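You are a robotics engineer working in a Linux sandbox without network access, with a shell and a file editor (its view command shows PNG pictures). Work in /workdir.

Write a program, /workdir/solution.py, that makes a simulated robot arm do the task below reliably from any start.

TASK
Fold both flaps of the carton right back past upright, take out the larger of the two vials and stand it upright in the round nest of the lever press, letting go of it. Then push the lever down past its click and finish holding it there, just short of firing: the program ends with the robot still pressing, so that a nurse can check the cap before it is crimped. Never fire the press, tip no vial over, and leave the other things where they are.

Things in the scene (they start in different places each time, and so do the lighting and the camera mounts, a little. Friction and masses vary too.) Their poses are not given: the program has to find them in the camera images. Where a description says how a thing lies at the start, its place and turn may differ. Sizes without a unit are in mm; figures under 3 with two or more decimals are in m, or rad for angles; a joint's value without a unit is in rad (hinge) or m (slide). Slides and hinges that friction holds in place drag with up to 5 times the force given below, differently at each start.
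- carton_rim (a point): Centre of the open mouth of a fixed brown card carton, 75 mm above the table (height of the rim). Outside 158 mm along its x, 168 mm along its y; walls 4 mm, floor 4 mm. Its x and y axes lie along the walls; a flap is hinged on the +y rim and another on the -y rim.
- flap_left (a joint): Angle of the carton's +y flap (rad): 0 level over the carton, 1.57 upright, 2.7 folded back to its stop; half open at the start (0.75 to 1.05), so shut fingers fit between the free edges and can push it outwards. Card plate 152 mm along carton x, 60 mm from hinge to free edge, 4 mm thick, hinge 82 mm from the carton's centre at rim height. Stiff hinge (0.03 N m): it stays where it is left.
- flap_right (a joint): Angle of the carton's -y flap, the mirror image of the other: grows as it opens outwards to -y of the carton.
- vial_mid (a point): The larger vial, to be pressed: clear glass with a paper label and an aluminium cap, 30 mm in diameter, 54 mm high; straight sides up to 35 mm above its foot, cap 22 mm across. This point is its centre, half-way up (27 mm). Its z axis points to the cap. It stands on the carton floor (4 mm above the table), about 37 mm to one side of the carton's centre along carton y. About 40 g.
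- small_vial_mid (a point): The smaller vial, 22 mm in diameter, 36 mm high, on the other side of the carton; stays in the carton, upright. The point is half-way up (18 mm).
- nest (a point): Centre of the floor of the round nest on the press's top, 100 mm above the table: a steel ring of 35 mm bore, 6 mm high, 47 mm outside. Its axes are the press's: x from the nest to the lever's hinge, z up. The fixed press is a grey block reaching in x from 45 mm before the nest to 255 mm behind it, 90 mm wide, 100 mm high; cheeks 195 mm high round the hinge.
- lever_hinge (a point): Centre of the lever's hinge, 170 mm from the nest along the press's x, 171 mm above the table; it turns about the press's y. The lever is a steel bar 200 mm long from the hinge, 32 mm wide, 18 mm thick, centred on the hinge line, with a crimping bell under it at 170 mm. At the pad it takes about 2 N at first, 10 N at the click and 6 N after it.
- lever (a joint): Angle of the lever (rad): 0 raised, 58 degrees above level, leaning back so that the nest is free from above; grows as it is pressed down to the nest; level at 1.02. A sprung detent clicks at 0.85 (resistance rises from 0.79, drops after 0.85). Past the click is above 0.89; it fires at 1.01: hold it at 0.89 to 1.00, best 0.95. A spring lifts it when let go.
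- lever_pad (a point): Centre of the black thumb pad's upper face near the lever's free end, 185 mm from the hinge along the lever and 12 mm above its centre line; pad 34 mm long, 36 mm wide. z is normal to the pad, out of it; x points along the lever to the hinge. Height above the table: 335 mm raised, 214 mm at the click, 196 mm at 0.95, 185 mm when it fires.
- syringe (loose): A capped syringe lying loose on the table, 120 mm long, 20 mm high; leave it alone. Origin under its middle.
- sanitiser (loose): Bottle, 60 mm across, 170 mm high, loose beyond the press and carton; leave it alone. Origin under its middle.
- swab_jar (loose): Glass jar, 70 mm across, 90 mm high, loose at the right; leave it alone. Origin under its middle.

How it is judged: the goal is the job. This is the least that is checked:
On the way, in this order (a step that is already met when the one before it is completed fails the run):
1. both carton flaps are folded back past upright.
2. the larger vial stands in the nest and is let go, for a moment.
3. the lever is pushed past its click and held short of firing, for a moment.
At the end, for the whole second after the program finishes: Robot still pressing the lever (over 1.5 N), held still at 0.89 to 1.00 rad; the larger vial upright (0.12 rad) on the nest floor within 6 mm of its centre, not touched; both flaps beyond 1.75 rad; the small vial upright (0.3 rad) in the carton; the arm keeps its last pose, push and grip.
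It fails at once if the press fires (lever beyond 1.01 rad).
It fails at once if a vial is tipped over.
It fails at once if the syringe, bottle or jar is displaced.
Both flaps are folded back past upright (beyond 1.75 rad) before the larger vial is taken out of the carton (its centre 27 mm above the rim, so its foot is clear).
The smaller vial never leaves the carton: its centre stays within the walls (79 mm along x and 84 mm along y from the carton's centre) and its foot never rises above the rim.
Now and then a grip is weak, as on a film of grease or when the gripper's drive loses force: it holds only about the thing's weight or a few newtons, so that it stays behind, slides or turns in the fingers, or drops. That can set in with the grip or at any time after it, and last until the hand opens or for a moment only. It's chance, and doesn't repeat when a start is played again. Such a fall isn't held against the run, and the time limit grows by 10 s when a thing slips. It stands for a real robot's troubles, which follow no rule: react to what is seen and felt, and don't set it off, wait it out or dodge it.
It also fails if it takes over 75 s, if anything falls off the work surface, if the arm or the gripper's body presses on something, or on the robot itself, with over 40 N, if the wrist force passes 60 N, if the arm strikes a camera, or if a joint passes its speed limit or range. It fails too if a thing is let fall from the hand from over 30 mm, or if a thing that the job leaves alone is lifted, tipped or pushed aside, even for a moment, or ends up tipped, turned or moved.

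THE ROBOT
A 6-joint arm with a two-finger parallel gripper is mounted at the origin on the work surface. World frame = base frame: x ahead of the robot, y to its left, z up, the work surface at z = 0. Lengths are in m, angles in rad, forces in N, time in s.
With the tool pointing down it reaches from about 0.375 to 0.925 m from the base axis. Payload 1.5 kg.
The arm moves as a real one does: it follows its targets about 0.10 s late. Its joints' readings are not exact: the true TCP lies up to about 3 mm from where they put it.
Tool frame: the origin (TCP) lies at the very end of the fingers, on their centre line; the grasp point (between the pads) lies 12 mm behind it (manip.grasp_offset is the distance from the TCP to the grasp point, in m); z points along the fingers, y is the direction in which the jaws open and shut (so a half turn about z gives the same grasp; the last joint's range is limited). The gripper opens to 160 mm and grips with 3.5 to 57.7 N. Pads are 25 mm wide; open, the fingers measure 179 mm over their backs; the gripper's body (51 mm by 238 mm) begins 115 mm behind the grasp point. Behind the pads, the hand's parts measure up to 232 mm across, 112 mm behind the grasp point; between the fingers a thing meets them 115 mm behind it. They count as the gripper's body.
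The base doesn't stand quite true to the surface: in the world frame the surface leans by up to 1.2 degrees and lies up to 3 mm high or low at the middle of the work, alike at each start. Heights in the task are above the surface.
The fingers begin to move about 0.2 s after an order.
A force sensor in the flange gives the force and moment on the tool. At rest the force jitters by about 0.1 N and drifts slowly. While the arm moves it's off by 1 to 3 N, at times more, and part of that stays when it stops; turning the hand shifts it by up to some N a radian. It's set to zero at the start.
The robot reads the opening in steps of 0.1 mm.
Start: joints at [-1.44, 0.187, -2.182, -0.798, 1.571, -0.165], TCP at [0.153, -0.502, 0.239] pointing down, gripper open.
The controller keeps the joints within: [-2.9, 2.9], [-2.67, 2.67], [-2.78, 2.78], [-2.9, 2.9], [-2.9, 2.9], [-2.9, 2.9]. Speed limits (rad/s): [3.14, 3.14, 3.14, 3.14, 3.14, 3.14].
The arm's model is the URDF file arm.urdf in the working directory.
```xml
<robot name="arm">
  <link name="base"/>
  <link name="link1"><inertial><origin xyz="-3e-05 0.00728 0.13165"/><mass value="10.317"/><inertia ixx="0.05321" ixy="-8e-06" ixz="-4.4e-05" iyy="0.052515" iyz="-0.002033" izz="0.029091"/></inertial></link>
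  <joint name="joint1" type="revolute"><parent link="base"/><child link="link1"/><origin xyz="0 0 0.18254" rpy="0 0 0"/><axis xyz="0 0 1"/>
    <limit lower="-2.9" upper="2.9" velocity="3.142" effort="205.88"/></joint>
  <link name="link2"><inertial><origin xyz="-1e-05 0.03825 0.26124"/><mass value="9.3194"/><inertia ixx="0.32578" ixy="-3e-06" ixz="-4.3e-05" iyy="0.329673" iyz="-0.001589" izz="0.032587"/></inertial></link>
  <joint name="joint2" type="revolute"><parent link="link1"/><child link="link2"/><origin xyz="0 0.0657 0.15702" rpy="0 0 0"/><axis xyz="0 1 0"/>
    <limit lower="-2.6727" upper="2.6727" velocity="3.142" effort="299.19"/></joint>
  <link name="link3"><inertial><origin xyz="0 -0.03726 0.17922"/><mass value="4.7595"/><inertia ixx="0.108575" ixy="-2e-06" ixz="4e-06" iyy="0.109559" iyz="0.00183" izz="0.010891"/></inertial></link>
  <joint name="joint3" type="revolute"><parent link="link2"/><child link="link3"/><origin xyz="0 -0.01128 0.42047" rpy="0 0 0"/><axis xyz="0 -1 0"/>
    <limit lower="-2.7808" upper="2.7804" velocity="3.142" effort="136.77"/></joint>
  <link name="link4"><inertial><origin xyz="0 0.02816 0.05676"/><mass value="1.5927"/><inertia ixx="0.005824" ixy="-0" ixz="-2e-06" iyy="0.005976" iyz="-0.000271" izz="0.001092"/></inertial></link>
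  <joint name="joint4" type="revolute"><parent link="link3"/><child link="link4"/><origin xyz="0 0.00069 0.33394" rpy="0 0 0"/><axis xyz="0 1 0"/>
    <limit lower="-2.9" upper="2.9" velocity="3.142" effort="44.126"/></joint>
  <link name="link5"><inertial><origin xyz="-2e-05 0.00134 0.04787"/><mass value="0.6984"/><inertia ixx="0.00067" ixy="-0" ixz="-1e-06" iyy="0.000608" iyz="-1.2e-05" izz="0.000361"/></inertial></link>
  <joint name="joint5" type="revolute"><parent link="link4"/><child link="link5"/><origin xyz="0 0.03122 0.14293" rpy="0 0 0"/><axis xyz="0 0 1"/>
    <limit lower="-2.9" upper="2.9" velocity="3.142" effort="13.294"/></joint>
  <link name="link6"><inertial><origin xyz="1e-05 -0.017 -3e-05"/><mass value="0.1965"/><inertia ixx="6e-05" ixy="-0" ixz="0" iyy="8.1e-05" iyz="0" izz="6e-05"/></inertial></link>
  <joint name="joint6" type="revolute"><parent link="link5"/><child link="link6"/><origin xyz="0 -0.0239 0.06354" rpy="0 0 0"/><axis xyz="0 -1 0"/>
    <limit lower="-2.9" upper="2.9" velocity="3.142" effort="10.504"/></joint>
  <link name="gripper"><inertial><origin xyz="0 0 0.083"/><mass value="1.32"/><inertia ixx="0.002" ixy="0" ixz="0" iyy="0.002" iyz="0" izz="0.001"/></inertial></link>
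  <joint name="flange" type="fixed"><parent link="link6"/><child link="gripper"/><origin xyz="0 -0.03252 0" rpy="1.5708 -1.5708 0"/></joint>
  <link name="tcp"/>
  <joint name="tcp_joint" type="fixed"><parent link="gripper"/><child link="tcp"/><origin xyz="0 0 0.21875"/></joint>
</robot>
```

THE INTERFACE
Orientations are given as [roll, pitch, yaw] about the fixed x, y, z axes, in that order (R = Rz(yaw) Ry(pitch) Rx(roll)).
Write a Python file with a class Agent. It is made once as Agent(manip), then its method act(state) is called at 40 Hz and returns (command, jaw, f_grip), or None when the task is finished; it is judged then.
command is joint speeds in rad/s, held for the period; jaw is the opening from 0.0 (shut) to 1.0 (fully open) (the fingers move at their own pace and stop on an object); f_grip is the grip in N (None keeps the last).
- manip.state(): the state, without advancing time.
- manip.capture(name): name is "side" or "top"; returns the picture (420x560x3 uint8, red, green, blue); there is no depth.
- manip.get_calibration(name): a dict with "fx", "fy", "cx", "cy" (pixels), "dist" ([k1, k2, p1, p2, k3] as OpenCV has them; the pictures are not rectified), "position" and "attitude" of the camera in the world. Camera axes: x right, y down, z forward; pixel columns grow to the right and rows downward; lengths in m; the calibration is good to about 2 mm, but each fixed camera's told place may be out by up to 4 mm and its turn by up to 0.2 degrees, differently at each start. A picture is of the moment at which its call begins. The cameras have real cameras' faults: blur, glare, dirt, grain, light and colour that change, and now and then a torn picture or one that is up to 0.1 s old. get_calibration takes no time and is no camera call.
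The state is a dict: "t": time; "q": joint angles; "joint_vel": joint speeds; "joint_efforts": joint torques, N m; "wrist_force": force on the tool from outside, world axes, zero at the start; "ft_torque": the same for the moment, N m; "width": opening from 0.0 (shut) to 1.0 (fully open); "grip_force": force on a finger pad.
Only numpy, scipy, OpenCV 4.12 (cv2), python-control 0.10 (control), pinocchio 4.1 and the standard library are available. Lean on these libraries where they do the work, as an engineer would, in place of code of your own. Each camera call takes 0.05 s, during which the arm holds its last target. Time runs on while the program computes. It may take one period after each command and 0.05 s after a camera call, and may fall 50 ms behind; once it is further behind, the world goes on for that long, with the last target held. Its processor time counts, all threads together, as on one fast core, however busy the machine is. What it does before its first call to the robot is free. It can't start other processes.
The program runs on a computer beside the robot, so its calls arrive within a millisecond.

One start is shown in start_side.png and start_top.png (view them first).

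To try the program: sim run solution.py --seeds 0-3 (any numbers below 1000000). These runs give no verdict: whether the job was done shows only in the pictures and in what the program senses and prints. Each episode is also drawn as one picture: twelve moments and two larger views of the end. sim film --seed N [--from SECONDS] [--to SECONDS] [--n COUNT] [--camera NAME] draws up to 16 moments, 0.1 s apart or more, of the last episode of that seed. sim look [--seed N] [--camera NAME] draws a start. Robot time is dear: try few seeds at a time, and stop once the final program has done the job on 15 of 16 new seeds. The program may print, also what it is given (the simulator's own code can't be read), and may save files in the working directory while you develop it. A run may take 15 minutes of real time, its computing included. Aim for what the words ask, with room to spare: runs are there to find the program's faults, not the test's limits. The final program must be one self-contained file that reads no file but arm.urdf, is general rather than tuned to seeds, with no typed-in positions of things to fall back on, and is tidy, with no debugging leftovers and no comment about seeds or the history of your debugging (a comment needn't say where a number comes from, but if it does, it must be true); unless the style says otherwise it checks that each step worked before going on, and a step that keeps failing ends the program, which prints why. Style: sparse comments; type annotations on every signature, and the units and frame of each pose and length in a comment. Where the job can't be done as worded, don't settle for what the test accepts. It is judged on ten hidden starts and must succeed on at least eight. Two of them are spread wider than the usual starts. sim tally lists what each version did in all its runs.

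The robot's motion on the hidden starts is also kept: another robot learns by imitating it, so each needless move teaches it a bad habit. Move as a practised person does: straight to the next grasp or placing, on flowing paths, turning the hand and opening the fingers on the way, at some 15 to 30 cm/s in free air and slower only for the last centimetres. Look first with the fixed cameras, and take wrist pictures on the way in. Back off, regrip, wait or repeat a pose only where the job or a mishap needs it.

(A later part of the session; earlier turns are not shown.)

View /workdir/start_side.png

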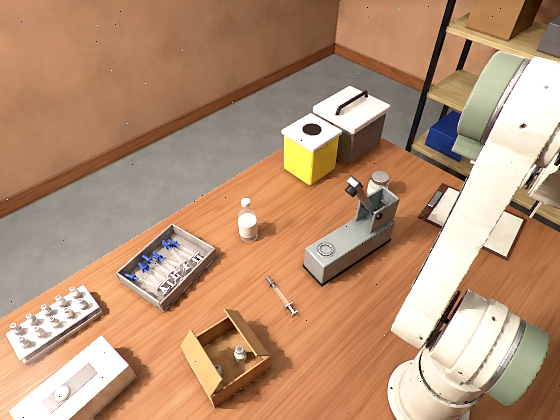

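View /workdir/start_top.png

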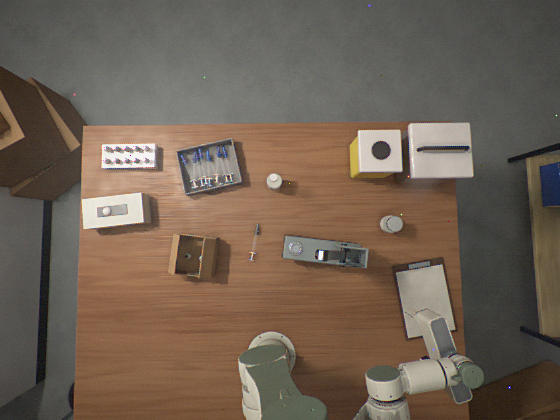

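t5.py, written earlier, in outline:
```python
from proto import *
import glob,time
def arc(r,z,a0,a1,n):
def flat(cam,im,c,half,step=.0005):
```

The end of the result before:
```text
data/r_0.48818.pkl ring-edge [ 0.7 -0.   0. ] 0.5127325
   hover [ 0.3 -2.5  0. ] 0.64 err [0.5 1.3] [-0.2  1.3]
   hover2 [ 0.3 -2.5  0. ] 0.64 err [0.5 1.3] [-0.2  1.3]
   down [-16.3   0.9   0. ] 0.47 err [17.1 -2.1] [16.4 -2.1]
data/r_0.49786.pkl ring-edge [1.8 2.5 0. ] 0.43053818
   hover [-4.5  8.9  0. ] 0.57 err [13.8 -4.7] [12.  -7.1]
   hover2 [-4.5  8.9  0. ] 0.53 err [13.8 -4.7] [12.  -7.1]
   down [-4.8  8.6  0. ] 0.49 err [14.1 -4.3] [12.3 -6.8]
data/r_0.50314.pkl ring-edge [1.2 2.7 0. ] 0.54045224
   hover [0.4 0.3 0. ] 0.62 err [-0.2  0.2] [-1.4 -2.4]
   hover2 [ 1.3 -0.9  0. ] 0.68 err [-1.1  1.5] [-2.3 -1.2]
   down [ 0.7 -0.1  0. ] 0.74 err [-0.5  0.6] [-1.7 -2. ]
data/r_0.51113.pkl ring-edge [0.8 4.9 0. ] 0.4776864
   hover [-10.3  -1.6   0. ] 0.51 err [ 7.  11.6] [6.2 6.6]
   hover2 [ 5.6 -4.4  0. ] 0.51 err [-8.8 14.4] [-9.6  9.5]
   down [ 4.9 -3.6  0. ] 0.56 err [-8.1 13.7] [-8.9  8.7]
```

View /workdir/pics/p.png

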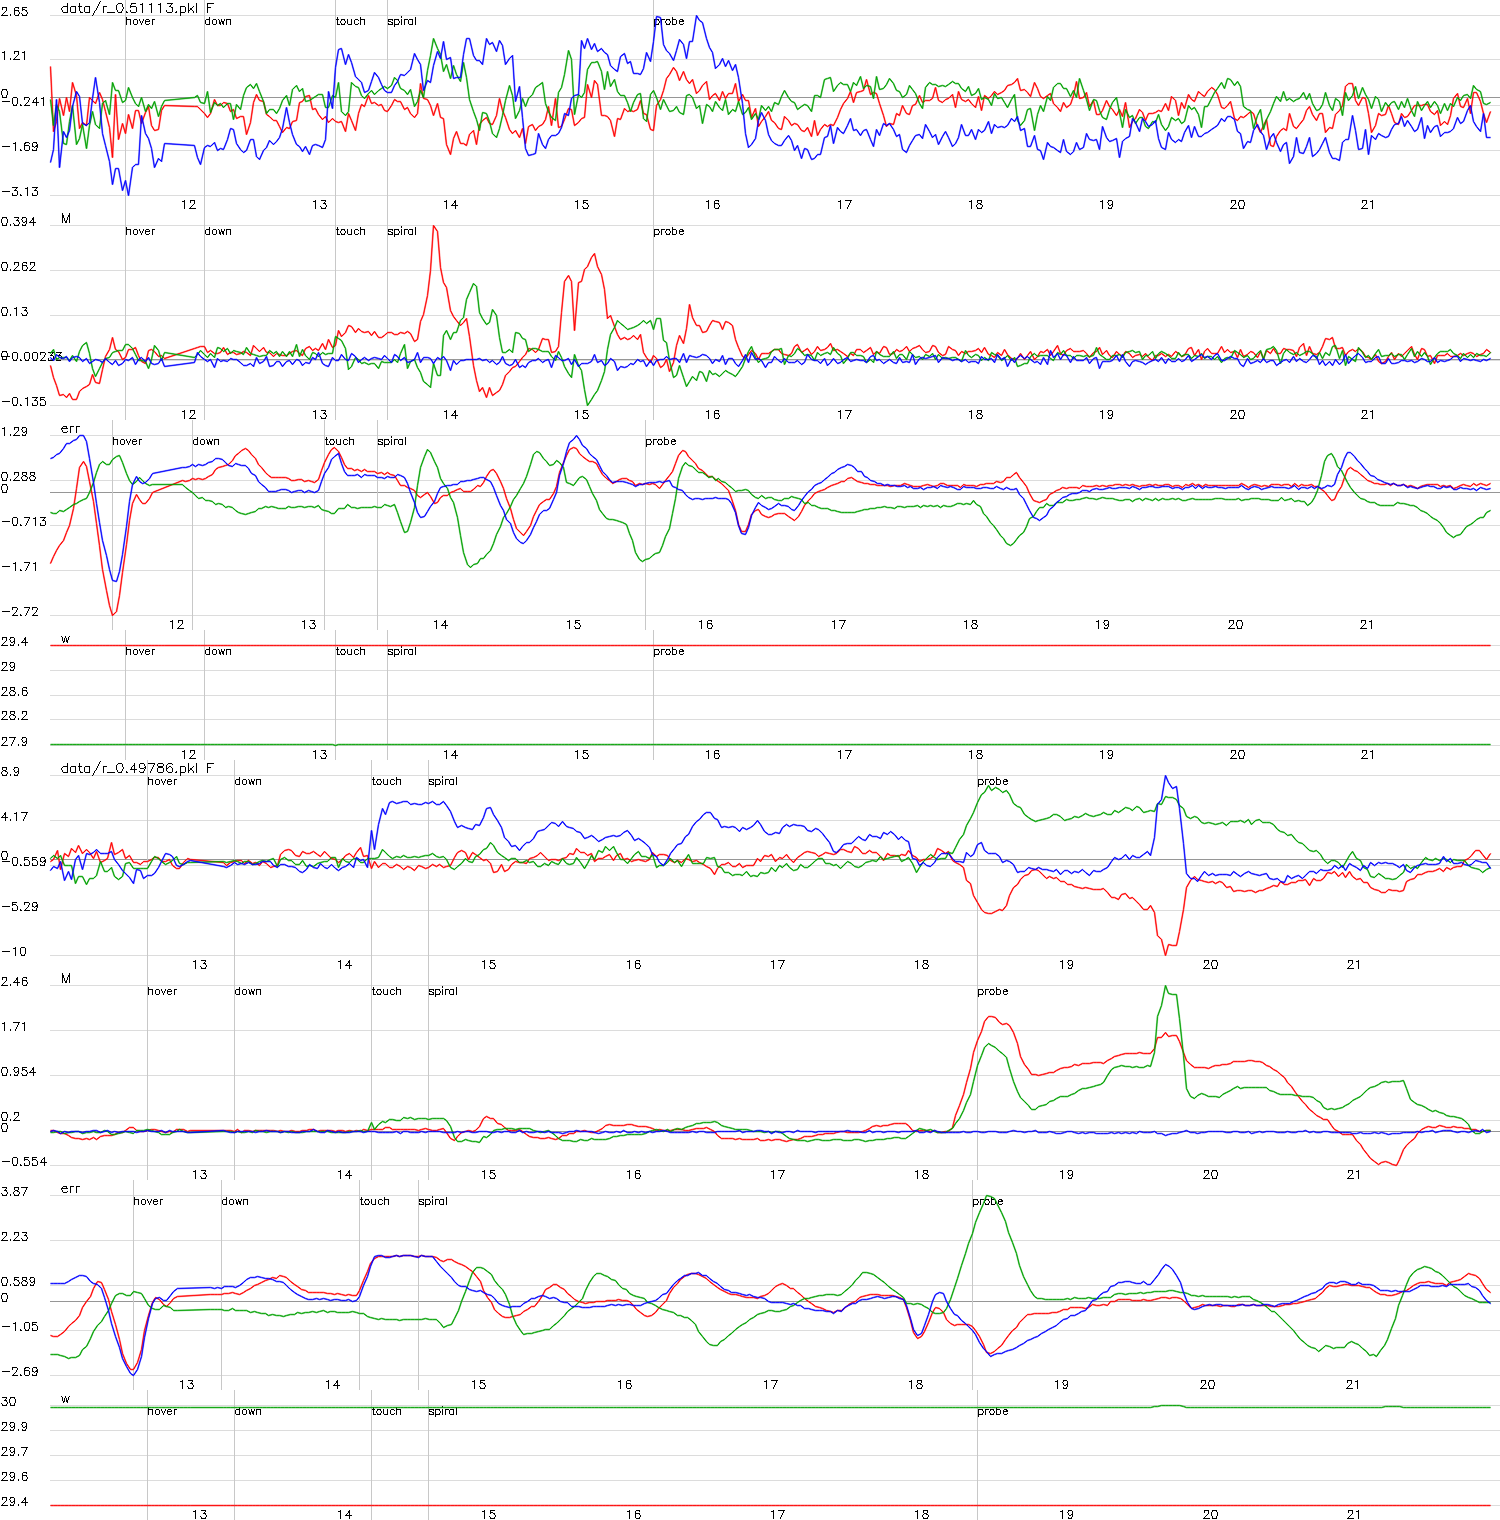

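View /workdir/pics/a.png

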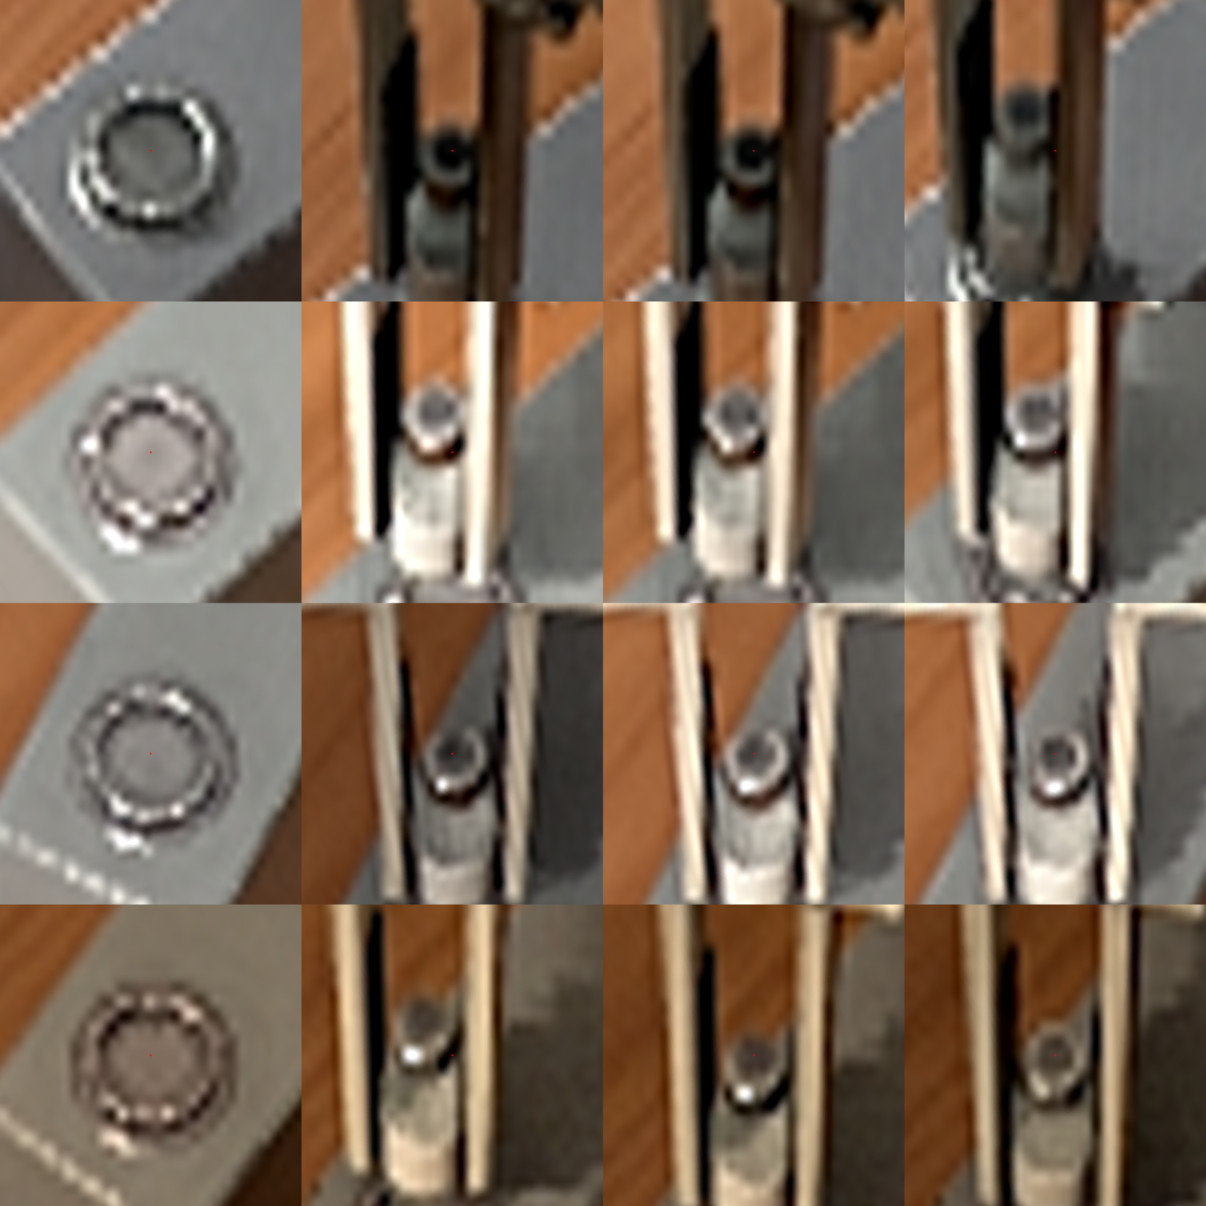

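```bash
cd /workdir; cat > t6.py <<'E'
from t5 import *
def detail(g):
    g=cv2.GaussianBlur(g,(0,0),2); g=g-cv2.GaussianBlur(g,(0,0),12)
    return g/np.sqrt(cv2.GaussianBlur(g*g,(0,0),12)+.1**2)
def template(slant):
    X,Y=np.meshgrid(np.arange(-60,61)*.5,np.arange(-60,151)*.5)
    T=np.full(X.shape,.35,np.float32)
    def tube(r,lo,hi): return np.hypot(X,Y-np.clip(Y,(54-hi)*slant,(54-lo)*slant))<r
    T[(abs(X)>13.5)&(abs(X)<18.5)]=.12; T[(abs(X)>=18.5)&(abs(X)<25)]=.8
    for r,lo,hi,v in((13.5,10,26,1),(13.5,26,36,.75),(11.5,47,50,.08),(10.5,51,54,.75),(5.8,54,54,.35)): T[tube(r,lo,hi)]=v
    M=tube(15.5,6,54)
    return detail(np.log(cv2.GaussianBlur(T,(0,0),2)*180+15))[28:,28:-28],M[28:,28:-28].astype(np.float32)
def find(cam,im,c):
    e=cam.eye-c; T,M=template(np.hypot(*e[:2])/e[2])
    f,G=flat(cam,im,c,190); f=f[120:,130:-130]; G=G[120:,130:-130]
    D=detail(np.log(f[...,1:].mean(2).clip(0)+15))
    s=cv2.matchTemplate(D,T,cv2.TM_CCOEFF_NORMED,mask=M)
    j,i=np.unravel_index(s.argmax(),s.shape); s2=s.copy(); s2[max(j-8,0):j+9,max(i-8,0):i+9]=-1
    f[j+32,i+32]=(255,0,0); V=np.zeros_like(D); V[j:j+T.shape[0],i:i+T.shape[1]]=T*M
    return G[j+32,i+32],s.max(),s2.max(),np.hstack([f,np.dstack([np.hstack([D,V])*60+128]*3)])
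rows=[]
for f in sorted(glob.glob('data/r_*')):
    d=pickle.load(open(f,'rb')); cam=Camera(d['cal']['side']); R=d['info']['R']; P=Frame(*R['p']['side'][:4]); true=d['info']['true']
    c=P.world([0,0,.105]); ring,sc=circ(cam,d['pics']['start']['side'],c,([0,13,16.5,20.5,24.5,28],[0,0,-.6,1,-.6,0]),.028,14); row=[]
    for k in('hover','hover2','down'):
        p=A.forward(d['pics'][k]['q']).translation; c0=p+UP*(.054-.015); t=time.process_time()
        cap,s,s2,v=find(cam,d['pics'][k]['side'],c0); row.append(v)
        print('  ',k,(cap-c0)*1e3,'%.2f %.2f'%(s,s2),'err',(p+ring-cap-true)[:2]*1e3,'%.3f'%(time.process_time()-t))
    rows.append(np.hstack(row))
    P=Frame(*(.6*R['p']['top']+.4*R['p']['side'])[:3]); L=[l for l in d['log'] if l['tag'] in('lever','hold')]
    ang=np.array([np.radians(58)+np.arctan2(12,185)-np.arcsin(min(1,(P.local(l['p'])[2]-.171)/.1854)) for l in L]); F=np.array([l['wrist_force'][2] for l in L])
    print(f,'peak %.3f'%ang[F.argmax()],' '.join('%.3f:%.1f'%x for x in list(zip(ang,F))[::3] if x[0]>.74))
cv2.imwrite('pics/a.png',cv2.resize(np.vstack(rows).clip(0,255).astype(np.uint8)[...,::-1],None,fx=1.3,fy=1.3))
E
python3 t6.py
```

View /workdir/pics/a.png

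View /workdir/pics/film_26_3.png

```text
   hover [ 11.5 -12.5   0. ] 0.36 0.35 err [-10.7  11.3] 0.051
   hover2 [ 11.5 -12.5   0. ] 0.35 0.29 err [-10.7  11.3] 0.044
   down [ 2.5 -1.1  0. ] 0.39 0.34 err [-1.6 -0.1] 0.034
data/r_0.48818.pkl peak 0.783 0.740:3.5 0.752:3.9 0.764:3.7 0.776:6.3 0.783:11.2 0.796:9.1 0.809:8.1 0.822:6.7 0.835:6.0 0.848:5.2 0.860:3.8 0.872:3.6 0.885:2.9 0.896:5.6 0.908:5.8 0.920:5.8 0.931:5.8 0.937:5.8 0.937:5.6 0.937:6.0 0.937:5.8 0.937:5.9 0.937:5.9 0.937:5.7
   hover [10.7  4.8  0. ] 0.41 0.30 err [-1.3 -0.6] 0.030
   hover2 [10.3  5.2  0. ] 0.40 0.28 err [-1.  -0.9] 0.028
   down [11.1  5.1  0. ] 0.45 0.25 err [-1.7 -0.9] 0.027
data/r_0.49786.pkl peak 0.788 0.741:3.7 0.753:3.7 0.765:4.4 0.777:3.6 0.785:11.4 0.796:9.9 0.809:9.2 0.823:7.7 0.836:6.6 0.849:5.2 0.860:4.1 0.872:4.0 0.884:2.9 0.895:6.0 0.907:5.5 0.918:6.1 0.929:5.3 0.935:5.1 0.936:5.3 0.936:5.3 0.936:5.6 0.936:5.4 0.936:5.2 0.936:5.6
   hover [0. 0. 0.] 0.83 0.45 err [0.2 0.5] 0.031
   hover2 [ 0.3 -0.4  0. ] 0.82 0.47 err [-0.1  0.9] 0.026
   down [-0.3  0.4  0. ] 0.82 0.54 err [0.5 0.1] 0.024
data/r_0.50314.pkl peak 0.784 0.750:3.7 0.762:4.4 0.774:4.0 0.784:12.3 0.796:10.7 0.808:7.8 0.822:7.2 0.834:6.4 0.847:5.5 0.860:3.5 0.873:3.2 0.886:2.8 0.896:5.7 0.908:6.0 0.920:5.1 0.931:5.9 0.937:5.6 0.938:5.7 0.937:6.0 0.937:6.0 0.938:5.7 0.937:6.2 0.937:5.7
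   hover [ 4.9 -0.8  0. ] 0.69 0.48 err [-8.2 10.8] 0.025
   hover2 [ 4.9 -1.5  0. ] 0.73 0.46 err [-8.2 11.5] 0.026
   down [ 5.6 -2.3  0. ] 0.74 0.44 err [-8.9 12.3] 0.024
data/r_0.51113.pkl peak 0.791 0.742:5.1 0.754:4.9 0.766:5.1 0.778:5.4 0.788:11.6 0.798:11.9 0.811:9.9 0.824:8.3 0.838:6.8 0.851:5.4 0.863:4.9 0.876:3.3 0.888:2.3 0.898:5.9 0.910:5.9 0.921:5.7 0.932:5.4 0.938:5.4 0.939:4.9 0.939:5.5 0.939:5.5 0.939:5.3 0.939:5.4 0.939:5.4
```

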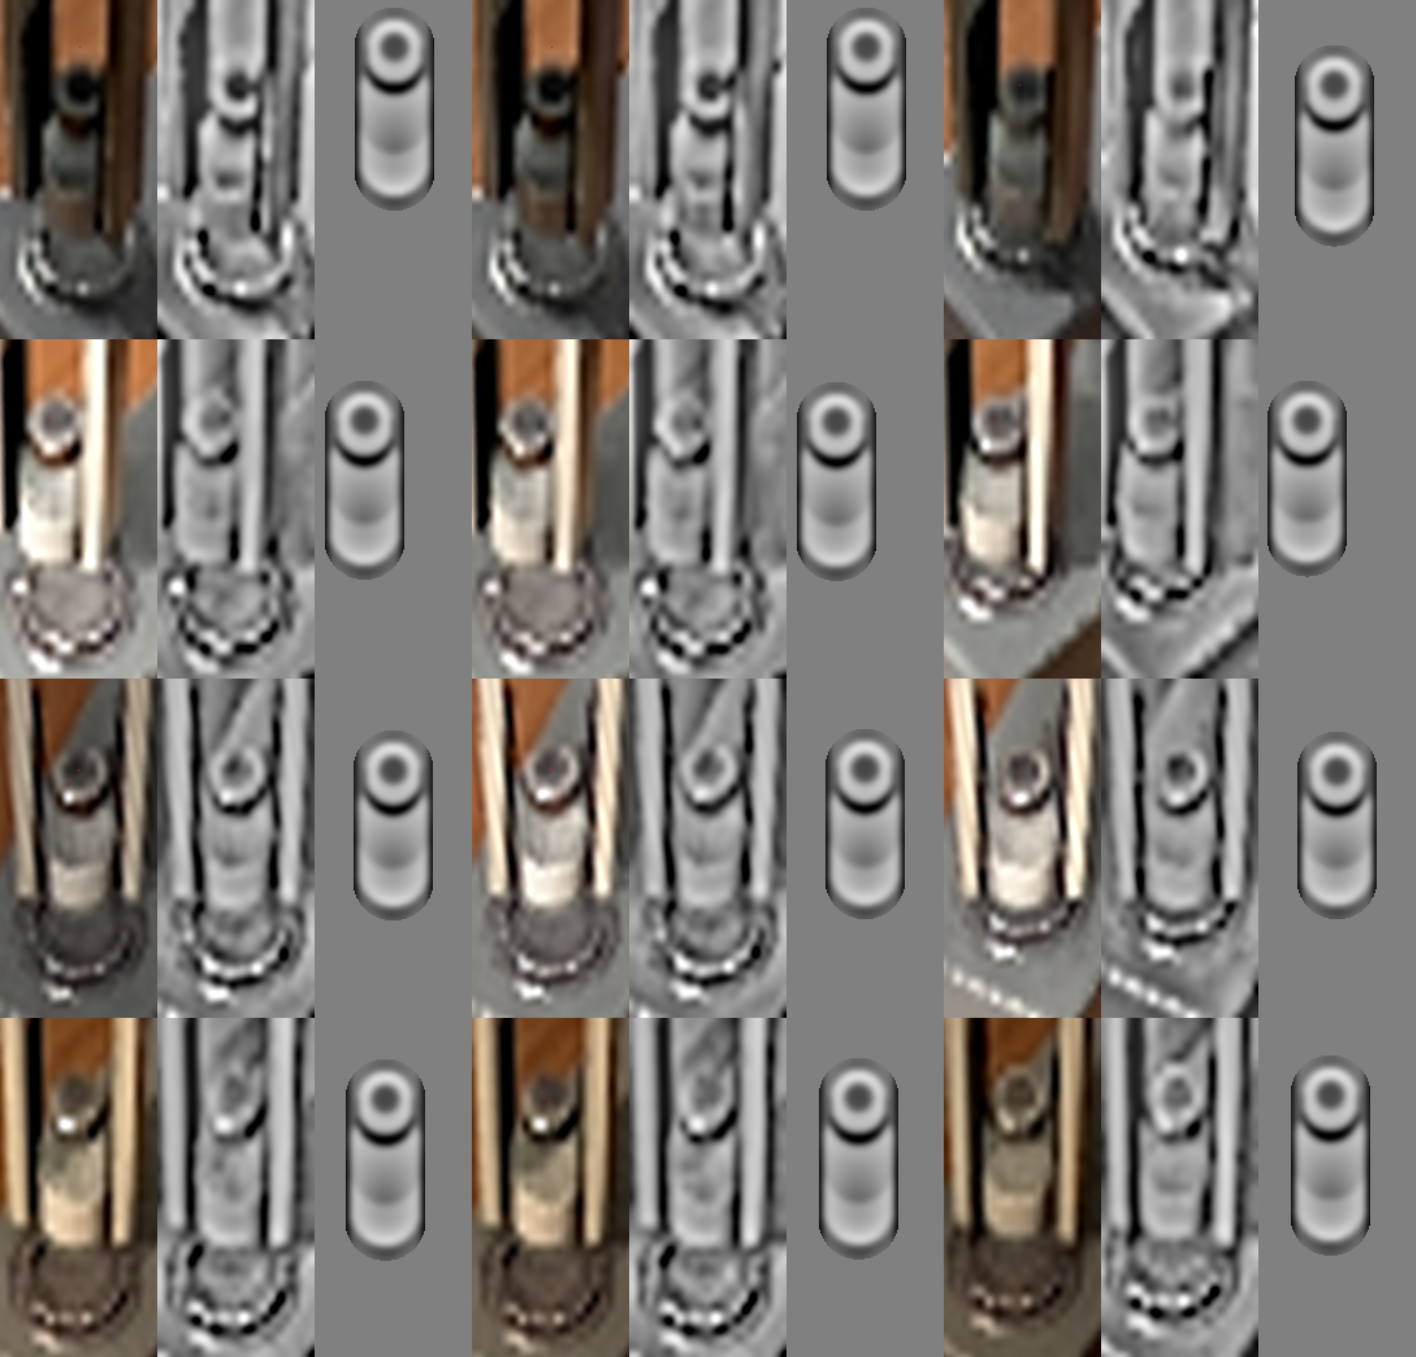

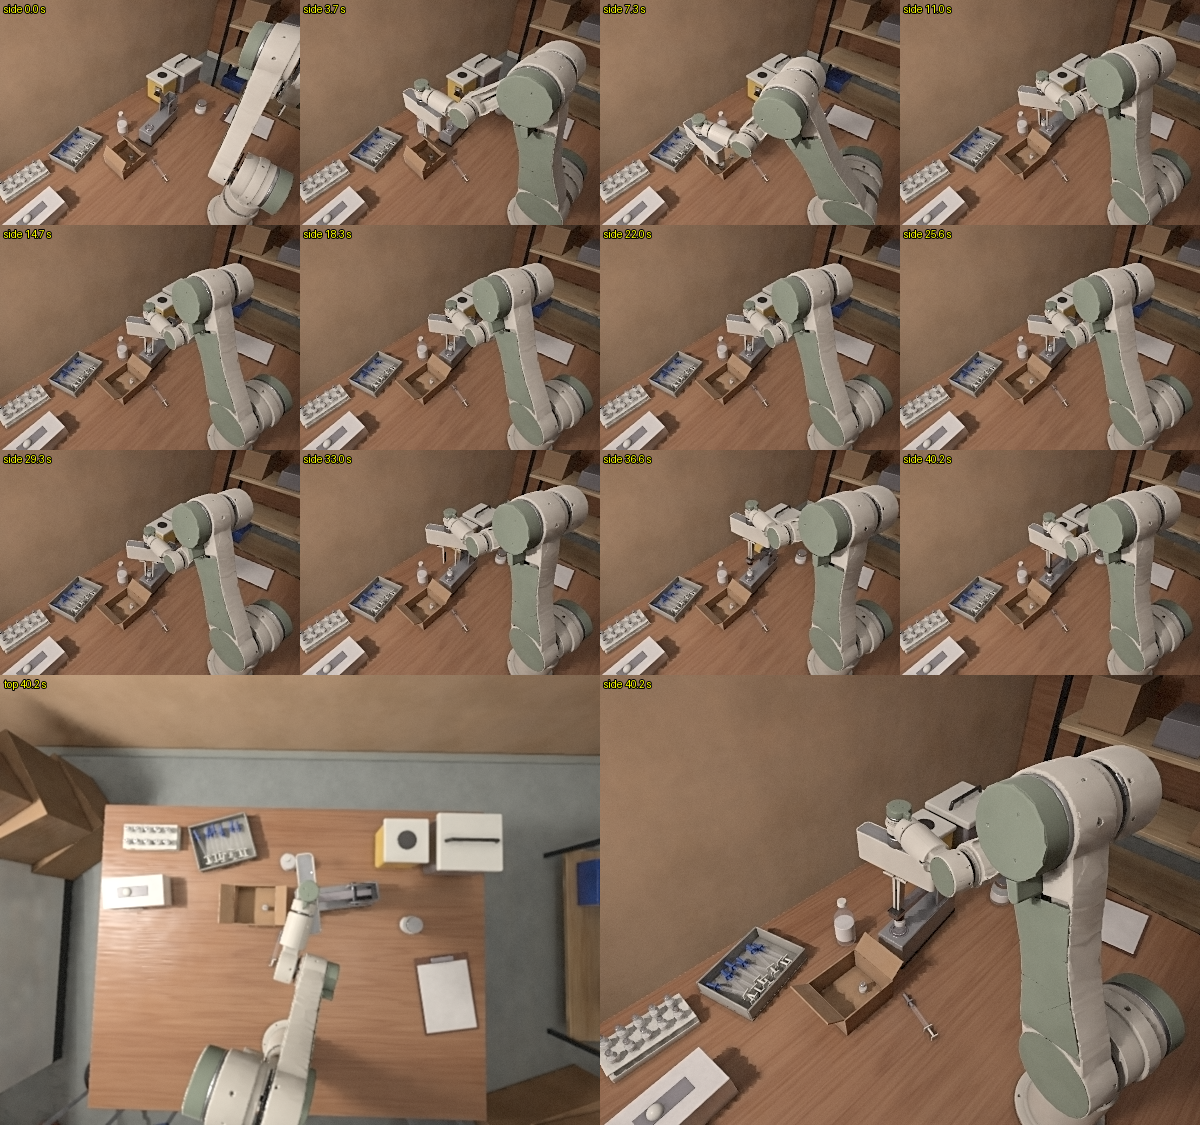

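```bash
cd /workdir; cat > t7.py <<'E'
from t5 import *
def detail(g):
    g=cv2.GaussianBlur(np.log(g+15),(0,0),1); g=g-cv2.GaussianBlur(g,(0,0),4)
    return g/np.sqrt(cv2.GaussianBlur(g*g,(0,0),6)+.1**2)
def sketch(slant,turn,ahead):
    T=np.full((130,81),60,np.uint8)
    def paint(pts,v):
        pts=np.array(pts); uv=np.c_[40+pts[:,0],40-pts[:,1]+(54-pts[:,2])*slant]
        cv2.fillConvexPoly(B,cv2.convexHull(np.round((uv*3+1)*16).astype(np.int32)),v,shift=4)
    B=cv2.resize(T,None,fx=3,fy=3)
    def block(a,d,z,v): paint(np.array([(x,y+ahead,h) for x in a for y in d for h in z])@rot('z',turn).T,v)
    for s in(-1,1): block([18*s],[-12,12],[15,120],70); block([15*s,18*s],[-12,12],[15,63],5)
    for r,lo,hi,v in((14,10,26,170),(14,26,36,140),(11.3,47,50,15),(10.5,51,54,140),(5.7,54,54,60)):
        paint([(r*np.cos(a),r*np.sin(a),z) for a in np.arange(24)*np.pi/12 for z in(lo,hi)],v)
    for s in(-1,1): block([15*s,18*s],[-12],[15,63],5); block([24.5*s],[-12,12],[15,120],70); block([18*s,24.5*s],[-12],[15,120],140)
    return cv2.GaussianBlur(cv2.resize(B,T.shape[::-1],interpolation=cv2.INTER_AREA).astype(np.float32),(0,0),1)
def find(cam,im,c,yaw):
    e=c-cam.eye; turn=yaw-np.arctan2(e[1],e[0])
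    f,G=flat(cam,im,c,90,.001); f=f[55:,45:-45].clip(0); G=G[55:,45:-45]; D=detail(f[...,2]); S=[];TT=[]
    for a in(-8,-4,0,4,8):
        T=detail(sketch(np.hypot(*e[:2])/-e[2],turn,a))[25:100,14:-14].copy(); T[:,:12]*=.5; T[:,-12:]*=.5; TT.append(T)
        S.append(cv2.matchTemplate(D,T,cv2.TM_CCOEFF_NORMED))
    S=np.array(S); k=S.max((1,2)).argmax(); s=S.max(0); T=TT[k]
    j,i=np.unravel_index(s.argmax(),s.shape); s2=s.copy(); s2[max(j-4,0):j+5,max(i-4,0):i+5]=-1
    f[j+15,i+26]=(255,0,0); V=np.zeros_like(D); V[j:j+T.shape[0],i:i+T.shape[1]]=T; print(k,round(turn,2),end='')
    return G[j+15,i+26],s.max(),s2.max(),np.hstack([f,np.dstack([np.hstack([D,V])*60+128]*3)])
rows=[]
for f in sorted(glob.glob('data/r_*')):
    d=pickle.load(open(f,'rb')); cam=Camera(d['cal']['side']); R=d['info']['R']; P=Frame(*R['p']['side'][:4]); true=d['info']['true']
    c=P.world([0,0,.105]); ring,sc=circ(cam,d['pics']['start']['side'],c,([0,13,16.5,20.5,24.5,28],[0,0,-.6,1,-.6,0]),.028,14); row=[]
    for k in('hover','hover2','down'):
        T=A.forward(d['pics'][k]['q']); p=T.translation; c0=p+UP*(.054-.015); t=time.process_time()
        cap,s,s2,v=find(cam,d['pics'][k]['side'],c0,np.arctan2(T.rotation[1,0],T.rotation[0,0])); row.append(cv2.resize(v,None,fx=2,fy=2))
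        print('  ',k,(cap-c0)*1e3,'%.2f %.2f'%(s,s2),'err',(p+ring-cap-true)[:2]*1e3,'%.3f'%(time.process_time()-t))
    o=cam.project(P.world([.03,0,.18])).astype(int)-25
    V=cv2.warpAffine(d['pics']['end']['side'],np.array([[10.,0,-10*o[0]],[0,10,-10*o[1]-170]]),(500,250),flags=cv2.INTER_CUBIC)
    for a,col in((.95,(0,255,0)),(1.0,(255,0,0))):
        e=np.radians(58)-a
        pts=np.array([[.17-l*np.cos(e)+h*np.sin(e),y,.171+l*np.sin(e)+h*np.cos(e)] for l,y,h in((.2,.016,.009),(.2,.016,-.009),(.2,-.016,-.009),(.03,-.016,-.009))])
        cv2.polylines(V,[((cam.project(P.world(pts)+ring-c)-o)*10-[0,170]).astype(np.int32)],False,col)
    rows.append(np.hstack(row[::2]+[V]))
cv2.imwrite('pics/a.png',np.vstack(rows).clip(0,255).astype(np.uint8)[...,::-1])
E
python3 t7.py
```

View /workdir/pics/a.png

```text
1 -0.44   hover [ 2.1 -2.1  0. ] 0.49 0.38 err [-1.2  0.9] 0.021
1 -0.44   hover2 [ 2.1 -2.1  0. ] 0.52 0.41 err [-1.2  0.9] 0.017
2 -0.44   down [ 2.1 -2.1  0. ] 0.48 0.41 err [-1.2  0.9] 0.015
Traceback (most recent call last):
  File "/workdir/t7.py", line 41, in <module>
    rows.append(np.hstack(row[::2]+[V]))
                ~~~~~~~~~^^^^^^^^^^^^^^
ValueError: all the input array dimensions except for the concatenation axis must match exactly, but along dimension 0, the array at index 0 has size 252 and the array at index 2 has size 250
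```

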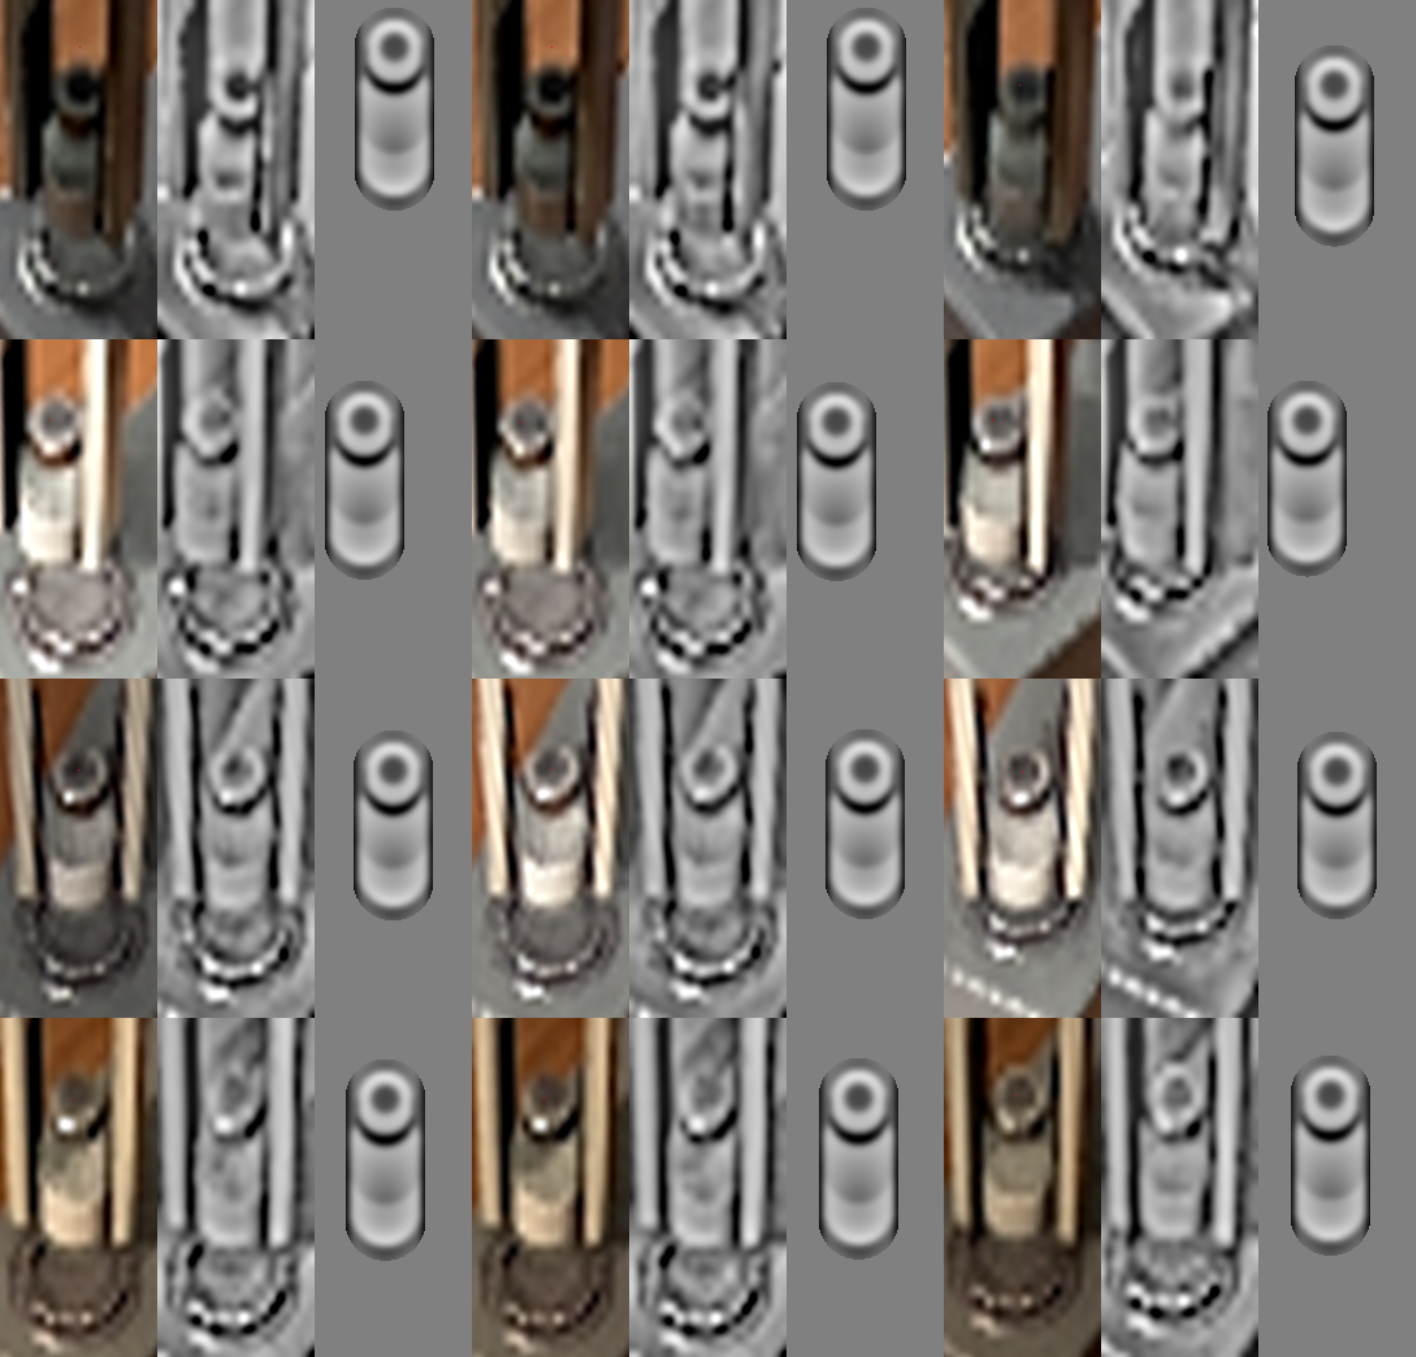

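```bash
cd /workdir; sed -i 's/(500,250)/(500,252)/' t7.py; python3 t7.py
```

View /workdir/pics/a.png

```text
1 -0.44   hover [ 2.1 -2.1  0. ] 0.49 0.38 err [-1.2  0.9] 0.017
1 -0.44   hover2 [ 2.1 -2.1  0. ] 0.52 0.41 err [-1.2  0.9] 0.013
2 -0.44   down [ 2.1 -2.1  0. ] 0.48 0.41 err [-1.2  0.9] 0.012
1 -0.38   hover [9.2 3.4 0. ] 0.70 0.48 err [0.1 0.8] 0.011
1 -0.38   hover2 [9.2 3.4 0. ] 0.69 0.50 err [0.1 0.8] 0.010
1 -0.37   down [9.3 3.4 0. ] 0.73 0.55 err [0.1 0.9] 0.010
1 -0.02   hover [0. 0. 0.] 0.72 0.46 err [0.2 0.5] 0.011
2 -0.02   hover2 [ 0.6 -0.8  0. ] 0.72 0.47 err [-0.4  1.3] 0.010
1 -0.02   down [0. 0. 0.] 0.73 0.54 err [0.2 0.5] 0.010
0 -0.18   hover [ 4.2 -2.9  0. ] 0.70 0.50 err [-7.4 12.9] 0.011
0 -0.18   hover2 [ 4.2 -2.9  0. ] 0.71 0.50 err [-7.4 12.9] 0.010
1 -0.18   down [ 4.9 -3.6  0. ] 0.70 0.57 err [-8.1 13.7] 0.010
```

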